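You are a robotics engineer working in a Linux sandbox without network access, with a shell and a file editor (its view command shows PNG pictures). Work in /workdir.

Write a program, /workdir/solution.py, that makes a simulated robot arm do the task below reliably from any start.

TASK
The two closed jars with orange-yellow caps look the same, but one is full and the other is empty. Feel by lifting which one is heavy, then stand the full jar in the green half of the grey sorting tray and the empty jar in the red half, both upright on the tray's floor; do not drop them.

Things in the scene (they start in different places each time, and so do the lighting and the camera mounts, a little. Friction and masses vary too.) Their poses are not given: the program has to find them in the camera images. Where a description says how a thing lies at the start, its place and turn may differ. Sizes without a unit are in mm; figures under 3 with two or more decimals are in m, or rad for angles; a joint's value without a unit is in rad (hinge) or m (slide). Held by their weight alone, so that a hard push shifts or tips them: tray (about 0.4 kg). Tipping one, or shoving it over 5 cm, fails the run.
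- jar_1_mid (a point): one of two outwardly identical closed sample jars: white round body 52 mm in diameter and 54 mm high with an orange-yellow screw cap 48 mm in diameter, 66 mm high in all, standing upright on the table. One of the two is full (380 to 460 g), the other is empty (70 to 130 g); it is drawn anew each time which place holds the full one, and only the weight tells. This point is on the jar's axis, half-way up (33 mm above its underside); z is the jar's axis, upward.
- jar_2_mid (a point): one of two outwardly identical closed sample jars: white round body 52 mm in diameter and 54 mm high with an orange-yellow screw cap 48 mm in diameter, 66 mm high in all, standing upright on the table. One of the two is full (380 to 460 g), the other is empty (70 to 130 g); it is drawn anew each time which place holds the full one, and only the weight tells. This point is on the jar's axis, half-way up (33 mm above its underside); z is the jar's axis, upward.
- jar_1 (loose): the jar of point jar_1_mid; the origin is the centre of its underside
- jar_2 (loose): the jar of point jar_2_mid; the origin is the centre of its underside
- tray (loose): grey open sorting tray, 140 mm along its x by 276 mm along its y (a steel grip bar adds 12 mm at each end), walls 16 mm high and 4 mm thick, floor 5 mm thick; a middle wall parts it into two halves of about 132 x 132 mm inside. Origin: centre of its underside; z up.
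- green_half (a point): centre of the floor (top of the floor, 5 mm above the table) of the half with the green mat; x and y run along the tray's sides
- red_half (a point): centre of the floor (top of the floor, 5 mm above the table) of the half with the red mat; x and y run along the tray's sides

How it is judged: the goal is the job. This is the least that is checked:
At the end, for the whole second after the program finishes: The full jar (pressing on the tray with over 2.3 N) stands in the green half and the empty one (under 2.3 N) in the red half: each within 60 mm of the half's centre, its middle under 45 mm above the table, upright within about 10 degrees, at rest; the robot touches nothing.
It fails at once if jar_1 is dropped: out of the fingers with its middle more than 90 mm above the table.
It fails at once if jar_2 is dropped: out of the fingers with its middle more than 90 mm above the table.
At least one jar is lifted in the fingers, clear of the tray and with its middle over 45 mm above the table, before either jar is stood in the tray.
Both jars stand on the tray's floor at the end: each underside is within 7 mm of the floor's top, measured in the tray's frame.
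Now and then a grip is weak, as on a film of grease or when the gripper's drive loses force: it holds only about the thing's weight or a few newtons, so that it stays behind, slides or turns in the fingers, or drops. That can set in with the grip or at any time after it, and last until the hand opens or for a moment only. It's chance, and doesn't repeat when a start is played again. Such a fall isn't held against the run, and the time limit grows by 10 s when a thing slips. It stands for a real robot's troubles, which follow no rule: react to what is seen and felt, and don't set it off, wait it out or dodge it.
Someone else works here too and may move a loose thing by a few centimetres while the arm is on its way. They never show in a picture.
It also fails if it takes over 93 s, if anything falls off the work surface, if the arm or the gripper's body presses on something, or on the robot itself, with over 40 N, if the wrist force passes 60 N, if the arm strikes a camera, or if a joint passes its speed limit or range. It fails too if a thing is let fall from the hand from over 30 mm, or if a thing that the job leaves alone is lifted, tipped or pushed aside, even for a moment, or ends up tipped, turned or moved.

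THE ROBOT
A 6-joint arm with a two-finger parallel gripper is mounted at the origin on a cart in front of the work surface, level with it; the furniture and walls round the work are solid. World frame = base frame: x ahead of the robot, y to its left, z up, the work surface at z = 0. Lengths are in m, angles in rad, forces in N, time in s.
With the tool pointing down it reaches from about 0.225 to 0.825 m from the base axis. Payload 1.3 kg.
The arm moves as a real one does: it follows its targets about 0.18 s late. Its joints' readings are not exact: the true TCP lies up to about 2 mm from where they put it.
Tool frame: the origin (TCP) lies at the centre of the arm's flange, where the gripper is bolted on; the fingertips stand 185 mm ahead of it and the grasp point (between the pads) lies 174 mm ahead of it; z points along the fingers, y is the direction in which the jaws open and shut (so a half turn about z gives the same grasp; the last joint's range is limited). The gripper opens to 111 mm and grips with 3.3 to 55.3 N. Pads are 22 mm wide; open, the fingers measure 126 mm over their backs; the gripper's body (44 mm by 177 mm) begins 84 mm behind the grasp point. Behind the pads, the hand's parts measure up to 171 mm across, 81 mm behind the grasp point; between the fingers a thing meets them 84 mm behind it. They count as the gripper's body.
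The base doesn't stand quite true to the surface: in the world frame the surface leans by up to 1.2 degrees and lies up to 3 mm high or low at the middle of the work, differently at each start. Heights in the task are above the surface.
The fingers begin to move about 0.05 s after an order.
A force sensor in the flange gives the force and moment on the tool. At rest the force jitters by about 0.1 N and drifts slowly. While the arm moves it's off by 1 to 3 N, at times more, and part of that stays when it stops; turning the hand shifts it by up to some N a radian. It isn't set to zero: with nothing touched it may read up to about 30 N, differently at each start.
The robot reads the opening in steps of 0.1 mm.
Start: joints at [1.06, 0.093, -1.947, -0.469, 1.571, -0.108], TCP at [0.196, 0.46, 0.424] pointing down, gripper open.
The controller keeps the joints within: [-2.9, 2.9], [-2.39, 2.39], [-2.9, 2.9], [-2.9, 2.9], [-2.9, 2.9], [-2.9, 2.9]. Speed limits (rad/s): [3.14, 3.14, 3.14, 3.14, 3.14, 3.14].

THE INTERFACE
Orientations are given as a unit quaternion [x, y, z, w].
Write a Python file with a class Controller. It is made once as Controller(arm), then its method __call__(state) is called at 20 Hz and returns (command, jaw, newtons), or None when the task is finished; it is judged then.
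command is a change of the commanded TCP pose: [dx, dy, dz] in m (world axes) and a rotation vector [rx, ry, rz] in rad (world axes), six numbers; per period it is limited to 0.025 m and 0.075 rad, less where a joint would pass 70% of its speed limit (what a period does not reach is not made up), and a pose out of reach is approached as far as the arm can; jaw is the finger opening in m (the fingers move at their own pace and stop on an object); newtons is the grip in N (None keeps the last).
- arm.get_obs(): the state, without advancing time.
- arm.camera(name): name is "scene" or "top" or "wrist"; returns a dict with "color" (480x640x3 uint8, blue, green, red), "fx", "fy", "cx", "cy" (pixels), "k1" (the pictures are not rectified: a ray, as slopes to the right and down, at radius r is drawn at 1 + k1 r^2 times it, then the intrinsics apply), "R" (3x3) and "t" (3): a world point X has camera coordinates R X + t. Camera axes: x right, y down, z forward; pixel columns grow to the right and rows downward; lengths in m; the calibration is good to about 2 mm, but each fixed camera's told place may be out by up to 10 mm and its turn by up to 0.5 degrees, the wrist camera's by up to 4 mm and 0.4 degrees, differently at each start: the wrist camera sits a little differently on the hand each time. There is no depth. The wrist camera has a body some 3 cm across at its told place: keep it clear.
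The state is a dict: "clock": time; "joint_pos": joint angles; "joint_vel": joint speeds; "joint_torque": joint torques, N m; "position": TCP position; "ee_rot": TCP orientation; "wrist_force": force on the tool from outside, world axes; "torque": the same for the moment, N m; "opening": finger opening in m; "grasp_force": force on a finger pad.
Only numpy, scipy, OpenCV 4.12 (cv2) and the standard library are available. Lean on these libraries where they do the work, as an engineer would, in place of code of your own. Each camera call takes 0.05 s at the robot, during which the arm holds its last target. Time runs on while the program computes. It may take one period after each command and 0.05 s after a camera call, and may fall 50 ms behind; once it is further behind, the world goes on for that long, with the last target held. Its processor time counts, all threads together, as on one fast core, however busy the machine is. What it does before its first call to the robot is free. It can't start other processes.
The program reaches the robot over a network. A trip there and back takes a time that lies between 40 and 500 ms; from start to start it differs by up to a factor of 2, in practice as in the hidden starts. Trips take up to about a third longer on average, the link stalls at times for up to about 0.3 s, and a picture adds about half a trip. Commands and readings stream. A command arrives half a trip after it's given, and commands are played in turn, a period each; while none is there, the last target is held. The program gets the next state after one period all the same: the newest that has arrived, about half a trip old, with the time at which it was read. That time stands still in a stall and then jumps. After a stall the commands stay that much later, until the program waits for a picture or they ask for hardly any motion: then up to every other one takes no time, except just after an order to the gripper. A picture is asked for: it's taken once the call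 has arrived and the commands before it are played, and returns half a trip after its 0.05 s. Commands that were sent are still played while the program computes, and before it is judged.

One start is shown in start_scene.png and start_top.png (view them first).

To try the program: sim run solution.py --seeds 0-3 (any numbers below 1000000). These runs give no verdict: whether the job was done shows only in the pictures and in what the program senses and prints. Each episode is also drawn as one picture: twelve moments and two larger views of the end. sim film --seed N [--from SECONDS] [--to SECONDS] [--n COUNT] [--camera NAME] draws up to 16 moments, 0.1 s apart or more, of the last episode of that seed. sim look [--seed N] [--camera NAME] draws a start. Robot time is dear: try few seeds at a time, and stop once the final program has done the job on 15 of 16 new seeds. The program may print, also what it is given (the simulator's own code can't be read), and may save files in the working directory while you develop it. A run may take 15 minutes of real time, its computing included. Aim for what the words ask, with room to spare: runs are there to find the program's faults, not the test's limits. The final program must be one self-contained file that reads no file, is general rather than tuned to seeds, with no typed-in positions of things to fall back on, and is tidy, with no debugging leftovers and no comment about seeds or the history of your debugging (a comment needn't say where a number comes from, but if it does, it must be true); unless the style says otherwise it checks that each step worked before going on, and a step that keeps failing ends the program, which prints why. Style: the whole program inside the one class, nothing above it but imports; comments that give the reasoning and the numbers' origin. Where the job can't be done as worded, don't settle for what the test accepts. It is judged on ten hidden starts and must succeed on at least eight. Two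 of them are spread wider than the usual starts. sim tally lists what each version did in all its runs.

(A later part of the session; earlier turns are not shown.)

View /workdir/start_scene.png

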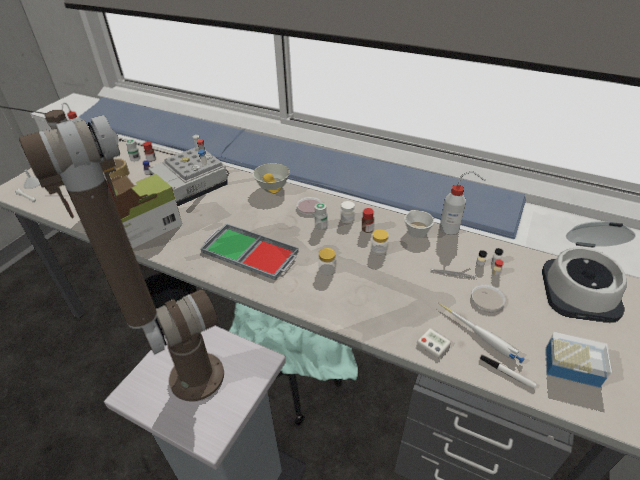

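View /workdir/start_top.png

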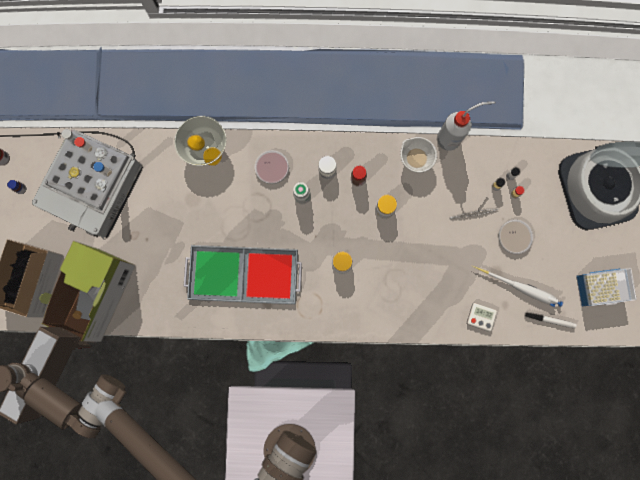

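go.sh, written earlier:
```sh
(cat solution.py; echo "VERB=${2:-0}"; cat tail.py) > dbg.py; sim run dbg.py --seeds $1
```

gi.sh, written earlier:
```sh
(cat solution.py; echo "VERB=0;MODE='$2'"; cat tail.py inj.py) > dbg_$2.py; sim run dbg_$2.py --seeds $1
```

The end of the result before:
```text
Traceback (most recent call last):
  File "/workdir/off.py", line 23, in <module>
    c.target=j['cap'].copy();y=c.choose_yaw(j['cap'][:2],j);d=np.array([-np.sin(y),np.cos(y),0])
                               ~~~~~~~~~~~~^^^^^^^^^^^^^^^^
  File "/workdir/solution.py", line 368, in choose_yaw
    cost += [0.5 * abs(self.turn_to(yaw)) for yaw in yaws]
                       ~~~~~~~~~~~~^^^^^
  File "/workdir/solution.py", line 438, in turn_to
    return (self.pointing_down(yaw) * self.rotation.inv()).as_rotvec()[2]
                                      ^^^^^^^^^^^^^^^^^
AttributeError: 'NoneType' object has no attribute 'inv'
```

```bash
cd /workdir; sim run solution.py --seeds 100-107
```

```text
seed 100: ran (42.45 s)
  peaks (forces smoothed over 0.04 s; joint_speed as a share of its limit): {'wrist_N': 11.3, 'joint_speed': 0.29}
  printed:
     11.2 s  the jar weighs 4.33 N: green
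     20.9 s  the jar stands in the green half
     30.2 s  the jar weighs 1.60 N: red
     40.7 s  the jar stands in the red half
     40.7 s  done: the full jar is in the green half, the empty one in the red
seed 101: ran (51.33 s)
  peaks (forces smoothed over 0.04 s; joint_speed as a share of its limit): {'wrist_N': 10.72, 'joint_speed': 0.29}
  printed:
     10.9 s  the jar weighs 2.43 N: unclear
     15.7 s  the jar is in neither half
     21.5 s  the jar weighs 1.89 N: red
     30.9 s  the jar stands in the red half
     39.1 s  the jar weighs 4.05 N: green
     49.6 s  the jar stands in the green half
     49.6 s  done: the full jar is in the green half, the empty one in the red
seed 102: ran (48.88 s)
  peaks (forces smoothed over 0.04 s; joint_speed as a share of its limit): {'wrist_N': 14.5, 'joint_speed': 0.3}; upsets: ['jar_1 was moved 26 mm at 4.9 s']
  printed:
     12.8 s  the jar weighs 1.39 N: red
     24.5 s  the jar stands in the red half
     34.7 s  the jar weighs 4.35 N: green
     46.9 s  the jar stands in the green half
     46.9 s  done: the full jar is in the green half, the empty one in the red
seed 103: ran (49.0 s)
  peaks (forces smoothed over 0.04 s; joint_speed as a share of its limit): {'wrist_N': 11.35, 'joint_speed': 0.32}; upsets: ['jar_1 was moved 18 mm at 4.8 s']
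  printed:
     12.4 s  the jar weighs 4.65 N: green
     24.2 s  the jar stands in the green half
     34.2 s  the jar weighs 1.19 N: red
     46.9 s  the jar stands in the red half
     46.9 s  done: the full jar is in the green half, the empty one in the red
seed 104: ran (46.78 s)
  peaks (forces smoothed over 0.04 s; joint_speed as a share of its limit): {'wrist_N': 10.04, 'joint_speed': 0.25}
  printed:
     12.1 s  the jar weighs 4.60 N: green
     24.3 s  the jar stands in the green half
     33.9 s  the jar weighs 1.15 N: red
     44.9 s  the jar stands in the red half
     44.9 s  done: the full jar is in the green half, the empty one in the red
seed 105: ran (59.85 s)
  peaks (forces smoothed over 0.04 s; joint_speed as a share of its limit): {'wrist_N': 11.62, 'joint_speed': 0.26}; upsets: ['jar_1 was moved 29 mm at 36.6 s']
  printed:
     12.0 s  the jar weighs 1.95 N: unclear
     17.2 s  the jar is in neither half
     24.1 s  the jar weighs 1.06 N: red
     34.9 s  the jar stands in the red half
     44.9 s  the jar weighs 4.37 N: green
     58.0 s  the jar stands in the green half
     58.0 s  done: the full jar is in the green half, the empty one in the red
seed 106: ran (51.3 s)
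  peaks (forces smoothed over 0.04 s; joint_speed as a share of its limit): {'wrist_N': 12.1, 'joint_speed': 0.32}
  printed:
     14.4 s  the jar weighs 4.68 N: green
     24.7 s  the jar stands in the green half
     35.0 s  the jar weighs 1.41 N: red
     49.3 s  the jar stands in the red half
     49.3 s  done: the full jar is in the green half, the empty one in the red
seed 107: ran (47.14 s)
  peaks (forces smoothed over 0.04 s; joint_speed as a share of its limit): {'wrist_N': 14.32, 'joint_speed': 0.29}
  printed:
     12.3 s  the jar weighs 1.39 N: red
     23.2 s  the jar stands in the red half
     33.0 s  the jar weighs 4.52 N: green
     45.2 s  the jar stands in the green half
     45.2 s  done: the full jar is in the green half, the empty one in the red
seed 100 drawn, picture: /workdir/pics/film_27_100.png
seed 101 drawn, picture: /workdir/pics/film_27_101.png
seed 102 drawn, picture: /workdir/pics/film_27_102.png
seed 103 drawn, picture: /workdir/pics/film_27_103.png
seed 104 drawn, picture: /workdir/pics/film_27_104.png
seed 105 drawn, picture: /workdir/pics/film_27_105.png
seed 106 drawn, picture: /workdir/pics/film_27_106.png
seed 107 drawn, picture: /workdir/pics/film_27_107.png
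8 run
```

```bash
cd /workdir; python3 - <<'E'
import pickle,numpy as np,glob
np.set_printoptions(precision=2,suppress=True,linewidth=190)
rows=[]
for f in sorted(glob.glob('d/run_*.pkl')):
  log,_=pickle.load(open(f,'rb'))
  t=np.array([s['clock'] for s,_,_ in log]);F=np.array([s['wrist_force'][2] for s,_,_ in log]);J=np.array([j for *_,j in log]);Z=np.array([s['position'][2] for s,_,_ in log]);O=np.array([s['opening'] for s,_,_ in log])
  for k in np.where((J[1:]==0)&(J[:-1]>0.08))[0]+1:
    t0=t[k];m=lambda a,b:F[(t>=a)&(t<b)].mean() if ((t>=a)&(t<b)).any() else np.nan
    up=np.where((t>t0)&(Z>Z[k]+.0245))[0][0];t1=t[up]
    if O[up]<.0495: continue
    z=m(t0-.4,t0)
    rows.append([m(t0-.4,t0-.2)-z,m(t0-.2,t0)-z,m(t0,t0+.3)-z,m(t0+.7,t0+1.5)-z,z-m(t1,t1+.2),z-m(t1+.2,t1+.45),z-m(t1+.45,t1+1.2)])
r=np.array(rows);e=r[r[:,5]<2.8];f=r[r[:,5]>=2.8]
for x in(e,f): print(len(x),np.nanmean(x,0),np.nanstd(x,0))
print(e);print(f)
E
```

```text
22 [-0.04  0.04  0.07  0.04  1.22  1.3   1.33] [0.1  0.11 0.19 0.3  0.34 0.32 0.34]
21 [ 0.02 -0.03  0.06 -0.01  4.35  4.51  4.56] [0.09 0.1  0.16 0.47 0.32 0.41 0.42]
[[-0.18  0.18  0.25  0.33  0.76  0.71  0.73]
 [-0.11  0.11 -0.05 -0.03  1.08  1.22  1.71]
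 [-0.05  0.07  0.4  -0.07  0.48  1.25  1.27]
 [-0.05  0.07 -0.09  0.48  0.8   1.08  1.11]
 [ 0.03 -0.04  0.04  0.88  1.36  1.42  1.57]
 [ 0.12 -0.21 -0.3  -0.5   1.09  1.78  1.63]
 [-0.07  0.07  0.44  0.25  0.99  1.06  1.19]
 [-0.17  0.22  0.03 -0.13  1.39  1.77  1.43]
 [ 0.01 -0.01 -0.07  0.06  1.35  1.15  1.07]
 [ 0.12 -0.16  0.    0.07  1.43  1.21  1.39]
 [ 0.05 -0.04  0.18 -0.2   1.74  1.51  1.56]
 [-0.09  0.11  0.02 -0.    0.99  0.98  0.87]
 [ 0.09 -0.13 -0.3  -0.06  1.78  1.71  1.81]
 [-0.14  0.11  0.04 -0.53  1.48  1.34  1.29]
 [-0.07  0.05  0.15  0.16  1.37  1.18  1.  ]
 [-0.05  0.09  0.09  0.05  1.56  1.81  1.67]
 [-0.14  0.24  0.37  0.15  1.1   1.03  1.46]
 [-0.02  0.02  0.02 -0.17  0.71  0.68  0.62]
 [-0.24  0.2   0.29  0.11  1.1   1.26  0.98]
 [-0.02  0.02 -0.05 -0.1   1.57  1.62  1.72]
 [ 0.01 -0.01 -0.1   0.4   1.28  1.25  1.42]
 [ 0.03 -0.03  0.09 -0.17  1.53  1.61  1.73]]
[[-0.01  0.01  0.19  0.97  3.9   4.21  4.45]
 [ 0.18 -0.14 -0.05  0.02  4.29  4.69  4.63]
 [ 0.21 -0.16 -0.09 -0.34  4.67  4.67  4.74]
 [ 0.04 -0.04  0.12  0.54  4.    4.19  4.47]
 [-0.1   0.17 -0.05 -0.47  4.95  4.52  4.73]
 [ 0.06 -0.08  0.16 -0.13  4.47  4.91  5.09]
 [ 0.04 -0.09  0.06 -0.14  4.18  4.26  4.45]
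 [ 0.06 -0.1   0.19 -0.11  4.12  4.5   4.35]
 [ 0.1  -0.1  -0.16  0.36  4.16  4.3   4.19]
 [ 0.06 -0.08  0.22  0.97  3.72  3.35  3.46]
 [ 0.11 -0.19 -0.06 -0.14  4.98  5.41  5.5 ]
 [-0.04  0.06  0.32 -0.14  4.1   4.61  4.43]
 [-0.01  0.01  0.13 -0.99  4.13  4.43  4.21]
 [-0.01  0.01 -0.    0.23  4.38  4.5   4.81]
 [-0.15  0.15 -0.16 -0.51  4.59  4.72  5.12]
 [-0.15  0.15  0.42 -0.01  4.42  4.52  4.45]
 [ 0.04 -0.06 -0.24 -0.43  4.69  4.48  4.37]
 [ 0.01 -0.01 -0.08 -0.47  4.37  4.72  4.57]
 [-0.    0.    0.12 -0.15  4.51  4.82  4.64]
 [-0.06  0.06  0.2   0.14  4.63  5.08  5.09]
 [ 0.13 -0.1   0.07  0.53  4.06  3.9   4.05]]
```

```bash
cd /workdir; sim run solution.py --seeds 108-115; python3 - <<'E'
import cv2,glob,numpy as np
for n,r in enumerate((range(100,108),range(108,116))):
  ims=[cv2.resize(cv2.imread(glob.glob(f'pics/film_*_{s}.png')[0])[675:],(960,360)) for s in r]
  cv2.imwrite(f'e{n}.png',np.vstack([np.hstack(ims[i:i+2]) for i in range(0,8,2)]))
E
```

View /workdir/e0.png

View /workdir/e1.png

```text
seed 108: ran (42.15 s)
  peaks (forces smoothed over 0.04 s; joint_speed as a share of its limit): {'wrist_N': 10.81, 'joint_speed': 0.3}; upsets: ['jar_1 was moved 27 mm at 4.2 s']
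  printed:
     11.4 s  the jar weighs 4.29 N: green
     21.9 s  the jar stands in the green half
     30.6 s  the jar weighs 1.49 N: red
     40.3 s  the jar stands in the red half
     40.3 s  done: the full jar is in the green half, the empty one in the red
seed 109: ran (44.42 s)
  peaks (forces smoothed over 0.04 s; joint_speed as a share of its limit): {'wrist_N': 11.75, 'joint_speed': 0.32}
  printed:
     11.8 s  the jar weighs 3.75 N: green
     22.8 s  the jar stands in the green half
     31.9 s  the jar weighs 1.83 N: red
     42.5 s  the jar stands in the red half
     42.5 s  done: the full jar is in the green half, the empty one in the red
seed 110: ran (50.48 s)
  peaks (forces smoothed over 0.04 s; joint_speed as a share of its limit): {'wrist_N': 8.06, 'joint_speed': 0.28}
  printed:
     10.3 s  the jar weighs 5.07 N: green
     20.6 s  the jar stands in the green half
     29.1 s  the jar has slipped by 26 mm
     33.5 s  the jar is in neither half
     39.3 s  the jar weighs 1.33 N: red
     48.8 s  the jar stands in the red half
     48.8 s  done: the full jar is in the green half, the empty one in the red
seed 111: ran (40.02 s)
  peaks (forces smoothed over 0.04 s; joint_speed as a share of its limit): {'wrist_N': 7.76, 'joint_speed': 0.29}
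  printed:
     11.1 s  the jar weighs 1.45 N: red
     19.9 s  the jar stands in the red half
     27.9 s  the jar weighs 4.14 N: green
     38.3 s  the jar stands in the green half
     38.3 s  done: the full jar is in the green half, the empty one in the red
seed 112: ran (47.01 s)
  peaks (forces smoothed over 0.04 s; joint_speed as a share of its limit): {'wrist_N': 11.52, 'joint_speed': 0.27}
  printed:
     11.7 s  the jar weighs 4.62 N: green
     22.6 s  the jar stands in the green half
     33.7 s  the jar weighs 1.13 N: red
     45.0 s  the jar stands in the red half
     45.0 s  done: the full jar is in the green half, the empty one in the red
seed 113: ran (45.92 s)
  peaks (forces smoothed over 0.04 s; joint_speed as a share of its limit): {'wrist_N': 9.41, 'joint_speed': 0.26}
  printed:
     12.6 s  the jar weighs 1.39 N: red
     22.3 s  the jar stands in the red half
     31.6 s  the jar weighs 3.61 N: green
     44.0 s  the jar stands in the green half
     44.0 s  done: the full jar is in the green half, the empty one in the red
seed 114: ran (41.04 s)
  peaks (forces smoothed over 0.04 s; joint_speed as a share of its limit): {'wrist_N': 10.33, 'joint_speed': 0.31}
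  printed:
     10.7 s  the jar weighs 4.57 N: green
     20.8 s  the jar stands in the green half
     29.2 s  the jar weighs 1.24 N: red
     39.3 s  the jar stands in the red half
     39.3 s  done: the full jar is in the green half, the empty one in the red
seed 115: ran (41.2 s)
  peaks (forces smoothed over 0.04 s; joint_speed as a share of its limit): {'wrist_N': 11.66, 'joint_speed': 0.32}
  printed:
     11.3 s  the jar weighs 1.11 N: red
     20.8 s  the jar stands in the red half
     29.3 s  the jar weighs 3.98 N: green
     39.4 s  the jar stands in the green half
     39.4 s  done: the full jar is in the green half, the empty one in the red
seed 108 drawn, picture: /workdir/pics/film_35_108.png
seed 109 drawn, picture: /workdir/pics/film_35_109.png
seed 110 drawn, picture: /workdir/pics/film_35_110.png
seed 111 drawn, picture: /workdir/pics/film_35_111.png
seed 112 drawn, picture: /workdir/pics/film_35_112.png
seed 113 drawn, picture: /workdir/pics/film_35_113.png
seed 114 drawn, picture: /workdir/pics/film_35_114.png
seed 115 drawn, picture: /workdir/pics/film_35_115.png
8 run
```

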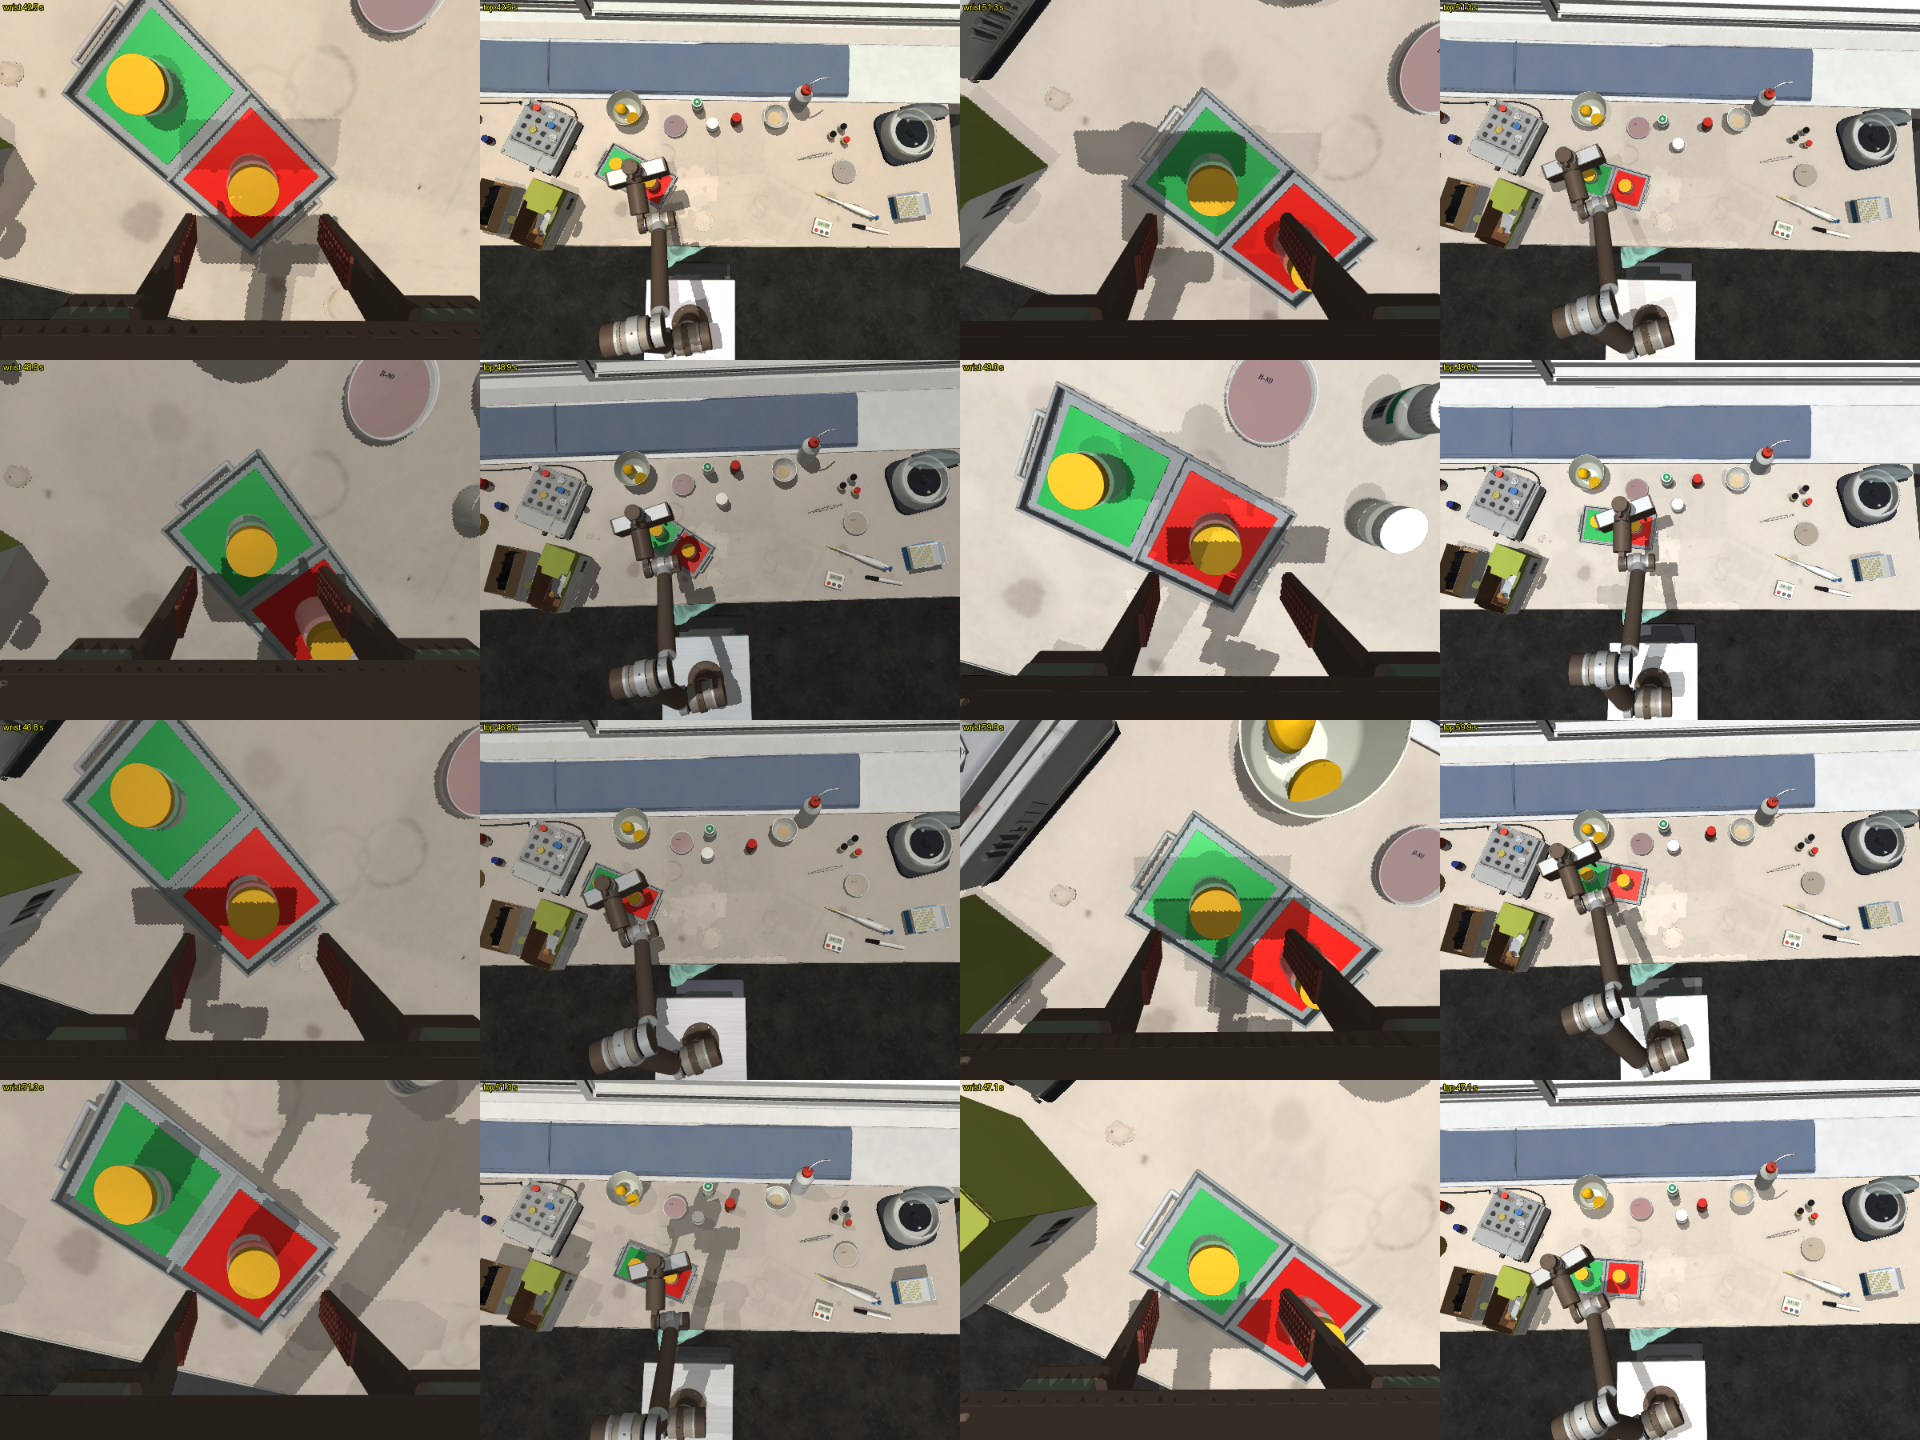

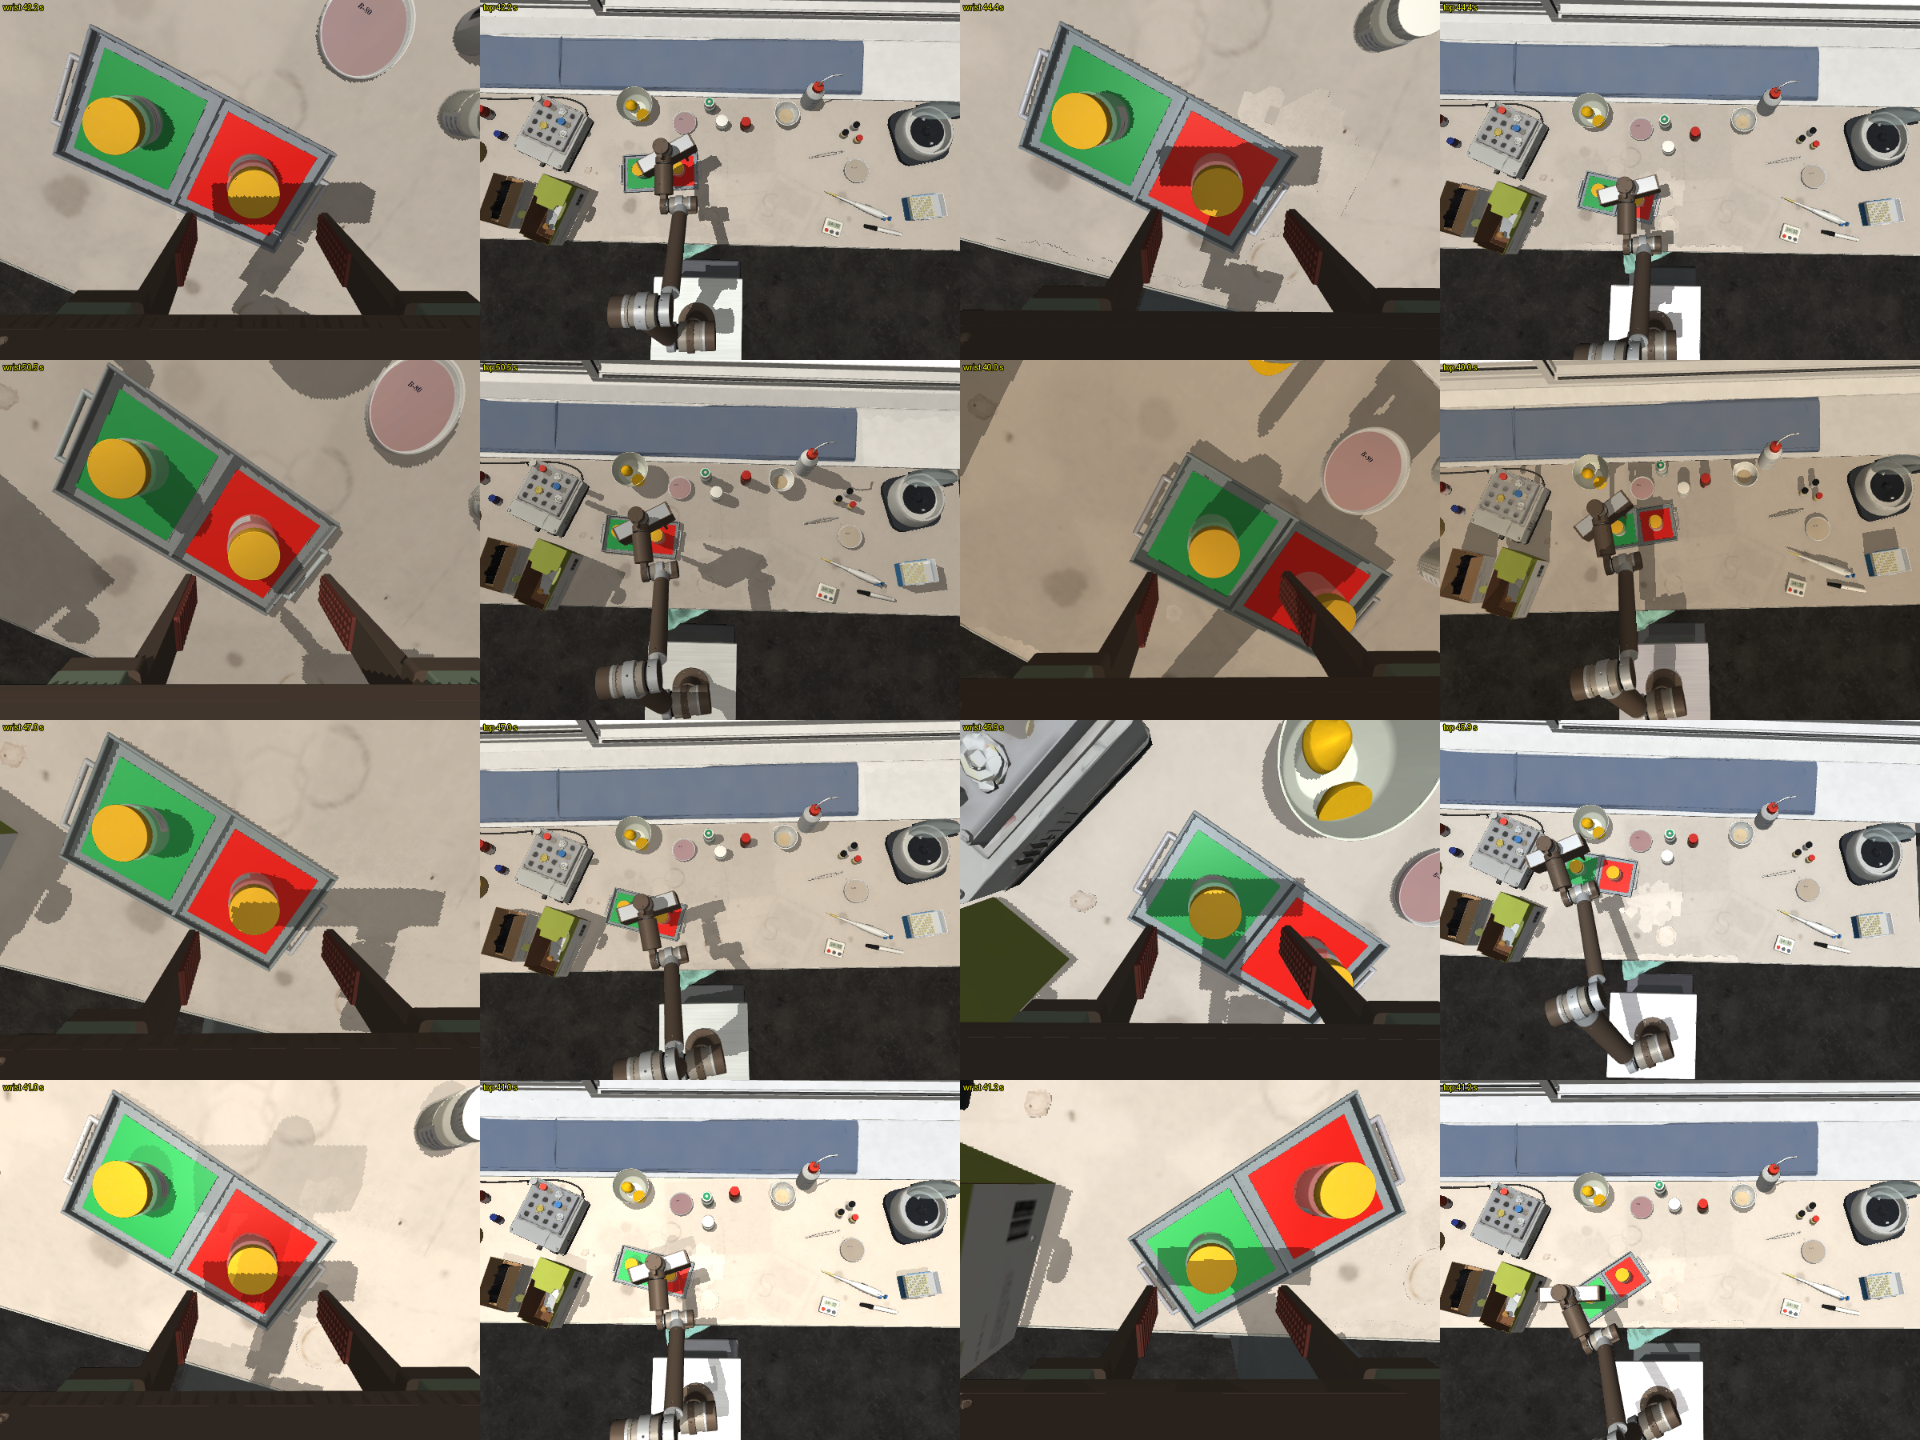

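```bash
cd /workdir; python3 - <<'E'
import cv2,glob,numpy as np
o=[]
for s in range(100,116):
  f=cv2.imread(glob.glob(f'pics/film_*_{s}.png')[0]);a=f[:225,:300];b=f[450:675,900:1200]
  d=cv2.absdiff(a,b).max(2)>22;v=(b*.6).astype(np.uint8);v[d]=(255,0,255);o.append(cv2.resize(v[40:200,30:280],(500,320)))
cv2.imwrite('m.png',np.vstack([np.hstack(o[i:i+4]) for i in range(0,16,4)]))
E
sim tally; awk 'length>100' solution.py; sed -n 1,320p solution.py
```

View /workdir/m.png

```text
version 1, probe.py: 1 runs, on seeds 1; peak wrist force 2 N, highest fall 0 mm, largest shift of a thing to be left alone 0 mm
version 2, dbg.py: 1 runs, on seeds 1; peak wrist force 8 N, highest fall 0 mm, largest shift of a thing to be left alone 0 mm
version 3, dbg.py: 13 runs, on seeds 2-6,9-16; peak wrist force 13 N, highest fall 0 mm, largest shift of a thing to be left alone 0 mm
version 4, dbg_mid.py: 1 runs, on seeds 5; peak wrist force 14 N, highest fall 16 mm, largest shift of a thing to be left alone 0 mm
version 5, dbg_midlong.py: 1 runs, on seeds 12; peak wrist force 9 N, highest fall 15 mm, largest shift of a thing to be left alone 0 mm
version 6, dbg_wall.py: 1 runs, on seeds 3; peak wrist force 10 N, highest fall 12 mm, largest shift of a thing to be left alone 0 mm
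version 7, dbg_wrong.py: 1 runs, on seeds 4; peak wrist force 9 N, highest fall 0 mm, largest shift of a thing to be left alone 0 mm
version 8, solution.py as it stands: 16 runs, on seeds 100-115; peak wrist force 14 N, highest fall 0 mm, largest shift of a thing to be left alone 0 mm
import cv2
import numpy as np
from scipy import ndimage, sparse
from scipy.optimize import least_squares
from scipy.sparse.csgraph import dijkstra
from scipy.spatial.transform import Rotation


class Controller:
    """Weighs two look-alike jars by lifting them and sorts them into the tray.

    The top camera gives a rough layout and a map of the clutter; the wrist camera measures
    each thing again just before it is needed, since it may have been moved. A jar is gripped
    low and carried low, round the clutter, so that if it slides it meets the table while it
    is still between the fingers, and can be gripped anew.

    The job is one generator that yields a command per period. Units are m, rad, N and s.
    """

    # From the task's description.
    PERIOD = 0.05
    TIP = 0.185                 # fingertips ahead of the TCP
    JAR_R, JAR_H = 0.026, 0.066
    CAP_R, CAP_H = 0.024, 0.012
    FLOOR = 0.005               # the tray's floor above the table
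    HALF_OFFSET = 0.068         # tray centre to a half's centre: (132 + 4) / 2 mm
    TRAY_HALF = (0.150, 0.070)  # half length with the grip bars, half width
    EMPTY_MAX, FULL_MIN = 1.28, 3.73    # weights of 130 g and 380 g

    # Measured in the wrist camera's pictures and calibration.
    CAMERA_AHEAD = 0.083        # the camera's offset along the tool's x axis
    MAT_HALF = 0.056            # half the side of a coloured mat
    BODY_ROW = 385              # the gripper's body shows below this row

    # Chosen.
    GRIP_TIP = 0.015            # fingertips above a gripped jar's underside: a deep grip
    LIFT = 0.026                # clears the walls by 10 mm; the fingertips stay below the cap
    OPEN = 0.086                # 17 mm of room on either side of a jar
    GRIP = 25.0                 # holds 4.5 N twice over even at a friction of 0.2
    TRAVEL_Z = TIP + 0.125      # empty fingertips pass over the bottles (about 80 mm high)
    SURVEY_Z = 0.40             # the wrist camera sees the whole tray from here
    SLIP = 0.004                # a cap that moves this far in the hand has slipped
    ATTEMPTS = 5                # grips per jar

    # The clutter map: 5 mm cells over all that the arm reaches in front of it.
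    CELL = 0.005
    GRID = np.stack(np.meshgrid(np.arange(0.15, 0.90, CELL), np.arange(-0.70, 0.70, CELL),
                                indexing="ij"), -1)

    class Failure(Exception):
        """A step has failed for good; the text says why."""

    def __init__(self, arm):
        cv2.setNumThreads(1)
        self.arm = arm
        self.state = None
        self.target = None      # commanded TCP position
        self.rotation = None    # commanded TCP orientation
        self.jaw = self.OPEN
        self.free_force = None  # the force reading when the last move began
        self.tray = None        # x, y, height of the floor, direction from red to green
        self.jars = []          # each: "cap" (centre of its top), "weights", "grips"
        self.clearance = None   # per cell: distance to things other than the jars and the tray
        self.job = self.sort_jars()

    def __call__(self, state):
        self.state = state
        try:
            command = next(self.job, None)
        except self.Failure as reason:
            print(f"Stopped at {state['clock']:.1f} s: {reason}")
            return None
        return None if command is None else (command, self.jaw, self.GRIP)

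    def report(self, text):
        print(f"{self.state['clock']:5.1f} s  {text}")

    # ------------------------------------------------------------------ the job

    def sort_jars(self):
        self.read_target()
        self.survey_bench()
        yield from self.survey_tray()
        # The jar nearer the tray goes first, which clears the way for the other.
        self.jars.sort(key=lambda jar: np.linalg.norm(jar["cap"][:2] - self.tray[:2]))
        while True:
            waiting = [jar for jar in self.jars if not self.is_sorted(jar)]
            if not waiting:
                self.report("done: the full jar is in the green half, the empty one in the red")
                return
            # A jar in the wrong half must leave it before the other can go there.
            waiting.sort(key=lambda jar: self.half_of(jar) is None)
            yield from self.handle(waiting[0])

    def handle(self, jar):
        """One try at a jar: grip, weigh, carry, set down, and see where it then stands."""
        if jar["grips"] >= self.ATTEMPTS:
            raise self.Failure(f"a jar is still not in its half after {self.ATTEMPTS} grips")
        jar["grips"] += 1
        yield from self.reach_above(jar)
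        # The closer look may show that the jar is where it belongs after all.
        grip = None if self.is_sorted(jar) else (yield from self.grasp(jar))
        if grip is not None:
            half = yield from self.weigh(jar, grip)
            if half is not None:
                yield from self.carry(jar, grip, half)
            yield from self.set_down(jar, grip)
        yield from self.withdraw(jar)

    def other(self, jar):
        return self.jars[1] if jar is self.jars[0] else self.jars[0]

    def verdict(self, jar):
        """The half that a jar belongs in, or None while the weighings leave a doubt."""
        mine, others = jar["weights"], self.other(jar)["weights"]
        if not mine:
            return None
        gap = self.FULL_MIN - self.EMPTY_MAX
        if others:
            # Half of the true difference is at least half the gap.
            excess = (np.median(mine) - np.median(others)) / 2
        else:
            excess = np.median(mine) - (self.EMPTY_MAX + self.FULL_MIN) / 2
        if abs(excess) < gap / 4 and len(mine) < 2:
            return None
        return "green" if excess > 0 else "red"

    def half_centre(self, half):
        along = np.array([np.cos(self.tray[3]), np.sin(self.tray[3])])
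        return self.tray[:2] + along * self.HALF_OFFSET * (1 if half == "green" else -1)

    def half_of(self, jar):
        """The half on whose floor a jar stands; 40 mm off centre it would touch a wall."""
        for half in ("green", "red"):
            near = np.linalg.norm(jar["cap"][:2] - self.half_centre(half)) < 0.04
            if near and abs(jar["cap"][2] - self.JAR_H - self.tray[2]) < 0.008:
                return half
        return None

    def is_sorted(self, jar):
        return self.half_of(jar) is not None and self.half_of(jar) == self.verdict(jar)

    # ------------------------------------------------------------------ steps

    def survey_bench(self):
        """Rough places of the tray and the jars, and the clutter, from the top camera."""
        for _ in range(3):
            picture = self.arm.camera("top")
            self.tray = self.spot_tray(picture)
            things, bare = self.map_things(picture)
            caps = self.spot_caps(picture, bare)
            if self.tray is not None and len(caps) == 2:
                break
        else:
            raise self.Failure("the top camera does not show the tray and two jars")
        self.jars = [{"cap": cap, "weights": [], "grips": 0} for cap in caps]
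        # The jars and the tray move, so they are taken off the map and tracked apart.
        things &= self.tray_distance(self.GRID) > 0.015
        for cap in caps:
            things &= np.linalg.norm(self.GRID - cap[:2], axis=-1) > self.JAR_R + 0.015
        self.clearance = ndimage.distance_transform_edt(~things) * self.CELL

    def survey_tray(self):
        """The tray's exact place and height, from the wrist camera."""
        for _ in range(3):
            # Stay 5 cm short: the camera sits ahead of the fingers.
            place = self.tray[:2] * (1 - 0.05 / np.linalg.norm(self.tray[:2]))
            yield from self.move([*place, self.SURVEY_Z], np.arctan2(place[1], place[0]))
            yield from self.settle()
            if self.fit_tray(self.arm.camera("wrist"), height_doubt=0.02):
                return
        raise self.Failure("the wrist camera does not find the tray")

    def reach_above(self, jar):
        """Bring the open fingers just over a jar, until a picture confirms that they are."""
        self.jaw = self.OPEN
        if np.linalg.norm(jar["cap"][:2] - self.target[:2]) > 0.02:
            yaw = self.choose_yaw(jar["cap"][:2], jar)
            yield from self.move([*jar["cap"][:2], self.TRAVEL_Z], yaw)
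            yield from self.settle()
            yield from self.locate(jar)
        for _ in range(4):
            above = jar["cap"] + [0, 0, self.TIP + 0.014]
            yaw = self.choose_yaw(above[:2], jar)
            if np.linalg.norm(above[:2] - self.target[:2]) > 0.015 or abs(self.turn_to(yaw)) > 0.3:
                # Large corrections are made above the neighbours.
                yield from self.move([*self.target[:2], self.TRAVEL_Z])
                yield from self.move([*above[:2], self.TRAVEL_Z], yaw)
            yield from self.move(above, yaw)
            yield from self.settle()
            yield from self.locate(jar)
            if np.linalg.norm(jar["cap"][:2] - self.target[:2]) < 0.006:
                return
        raise self.Failure("the fingers cannot be brought over a jar")

    def locate(self, jar):
        """Measure a standing jar with the wrist camera, from higher up if need be."""
        for attempt in range(3):
            picture = self.arm.camera("wrist")
            cap = self.fit_cap(picture, jar, reach=0.09 + 0.06 * attempt)
            if cap is not None and abs(cap[2] - self.JAR_H) < 0.03:
                jar["cap"] = cap
                # The other jar shows at the picture's edge at best: only a clear move counts.
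                other = self.other(jar)
                cap = self.fit_cap(picture, other, reach=0.06)
                if cap is not None and np.linalg.norm((cap - other["cap"])[:2]) > 0.015:
                    other["cap"] = cap
                return picture
            yield from self.move([*self.target[:2], self.SURVEY_Z + 0.04 * attempt])
            yield from self.settle()
        raise self.Failure("no upright jar is to be seen where one should be; it may have tipped")

    def grasp(self, jar):
        """Close on a jar. Returns what is known of the grip, or None if there is none."""
        height = jar["cap"][2] - self.JAR_H + self.GRIP_TIP + self.TIP
        # 8 N is well over the sensor's error in motion (1 to 3 N).
        if not (yield from self.move([*jar["cap"][:2], height], speed=0.09,
                                     stop=lambda: self.pushed(8))):
            self.report("the fingers met something on the way down")
            return None
        yield from self.settle()
        # The sensor's zero shifts with each move and turn, so it is taken at the last moment.
        zero = yield from self.mean_force()
        self.jaw = 0.0
        # A grip that stays weak is tried all the same: the lift shows whether it holds.
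        yield from self.wait_for(lambda: self.state["grasp_force"] > 0.8 * self.GRIP, 2.0)
        yield from self.pause(0.15)
        picture = self.arm.camera("wrist")
        cap = self.fit_cap(picture, jar, reach=0.03)
        if cap is None or abs(self.state["opening"] - 2 * self.JAR_R) > 0.006:
            self.report(f"no grip: the fingers stopped at {self.state['opening'] * 1000:.0f} mm")
            return None
        return {"zero": zero, "width": self.state["opening"],
                "seat": picture["R"] @ cap + picture["t"],  # the cap as the camera sees it
                "shift": np.zeros(3),                       # how far it has slipped since
                "drop": 0.0,                                # height carried above the surface
                "underside": cap[2] - self.JAR_H - height}  # the jar's underside from the TCP

    def weigh(self, jar, grip):
        """Lift and weigh a jar. Returns the half to take it to, or None to put it back."""
        yield from self.move(self.target + [0, 0, self.LIFT], speed=0.06)
        grip["drop"] = self.LIFT
        yield from self.settle()
        weight = (grip["zero"] - (yield from self.mean_force()))[2]
        # A jar that has slid may rest on the table, so then its weight means nothing.
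        if not self.still_seated(self.arm.camera("wrist"), jar, grip):
            return None
        jar["weights"].append(weight)
        half = self.verdict(jar)
        self.report(f"the jar weighs {weight:.2f} N: {half or 'unclear'}")
        return None if half == self.half_of(self.other(jar)) else half

    def carry(self, jar, grip, half):
        """Take a jar to over its half; if it slips, stop where it can be set down."""
        height = self.tray[2] - self.FLOOR + self.LIFT - grip["underside"]
        route = self.plan_route(self.half_centre(half), height, jar)
        yaw = self.choose_yaw(route[-1, :2], jar)

        def bumped():
            return self.pushed(12)

        def troubled():
            # The cap is 4 mm narrower than the body, so the fingers close in on a sliding jar.
            return (bumped() or abs(self.state["opening"] - grip["width"]) > 0.0015
                    or self.state["grasp_force"] < 0.75 * self.GRIP)

        # Halt short of the tray: a jar that has slid down would strike the wall.
        inside = self.tray_distance(route[:, :2]) < self.JAR_R + 0.02
        approach = route[:np.argmax(inside)]
        if len(approach) > 3:
            arrived = yield from self.follow(approach, yaw, 0.2, troubled)
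            yield from self.settle()
            picture = self.arm.camera("wrist")
            self.fit_tray(picture)
            if not self.still_seated(picture, jar, grip) or not arrived:
                return
        for _ in range(3):
            route = self.plan_route(self.half_centre(half), height, jar)
            arrived = yield from self.follow(route, yaw, 0.18, bumped)
            yield from self.settle()
            picture = self.arm.camera("wrist")
            self.fit_tray(picture)
            seated = self.still_seated(picture, jar, grip)
            if self.tray_distance(self.target[:2]) < 0:
                grip["drop"] = self.target[2] + grip["underside"] - self.tray[2]
            miss = np.linalg.norm(jar["cap"][:2] - self.half_centre(half))
            if miss < (0.012 if seated else 0.03):
                return
            if not arrived and self.tray_distance(self.target[:2]) > self.JAR_R:
                return

    def still_seated(self, picture, jar, grip):
        """Whether the jar sits in the hand as it did when it was gripped."""
        jar["cap"] = picture["R"].T @ (grip["seat"] - picture["t"])
        cap = self.fit_cap(picture, jar, reach=0.06)
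        if cap is None:
            self.report("the jar is not to be seen in the hand")
            return False
        grip["shift"], jar["cap"] = cap - jar["cap"], cap
        slip = np.linalg.norm(grip["shift"])
        if slip > self.SLIP:
            self.report(f"the jar has slipped by {slip * 1000:.0f} mm")
        return slip <= self.SLIP

    def set_down(self, jar, grip):
        """Lower the jar until the surface is felt, then let go."""
        if self.state["opening"] < 0.035:
            return      # the hand is empty; opening here could knock the jar over
        touch = self.target[2] - grip["drop"] - grip["shift"][2]
        # A jar that has turned in the fingers lands early, on its rim.
        margin = 0.004 + 0.7 * np.linalg.norm(grip["shift"][:2])
        yield from self.move([*self.target[:2], min(self.target[2], touch + margin)], speed=0.08)
        yield from self.settle()
        hanging = (yield from self.mean_force(0.2))[2]

        def landed():
            return self.force()[2] > min(hanging + 3.5, grip["zero"][2] + 3.0)

        # The arm goes on for about 0.6 s after a touch and gives at about 3 N/mm (both
        # measured), so 7 mm/s presses with some 13 N. A weak grip may give way unfelt;
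```

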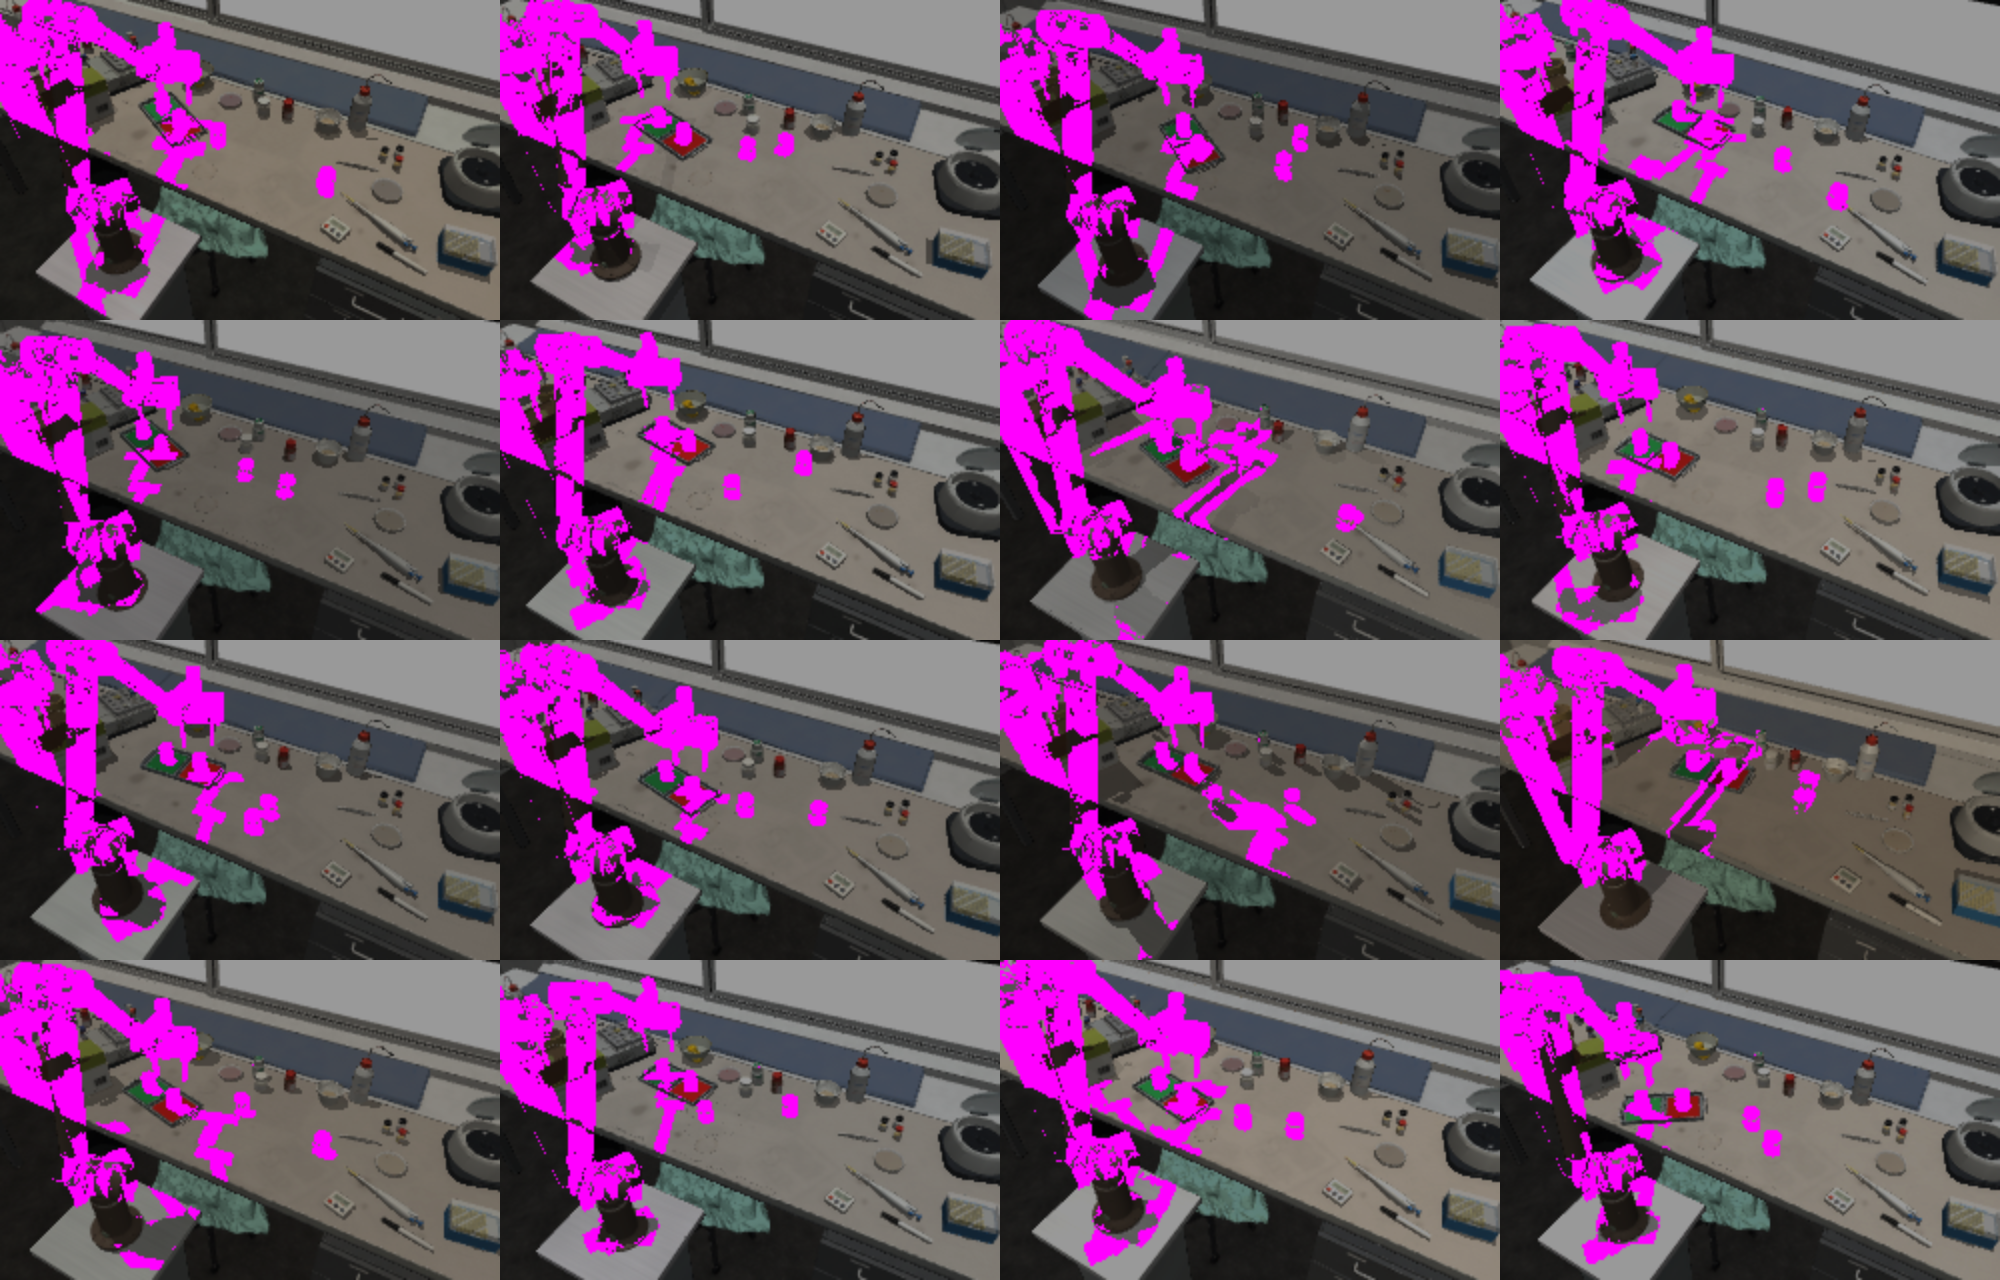

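```bash
cd /workdir; rm -rf d dbg*.py probe.py seg.py geo.py off.py mat.py show.py tail.py inj.py go.sh gi.sh m.png m2.png e0.png e1.png __pycache__; ls
```

```text
pics
solution.py
start_scene.png
start_top.png
```

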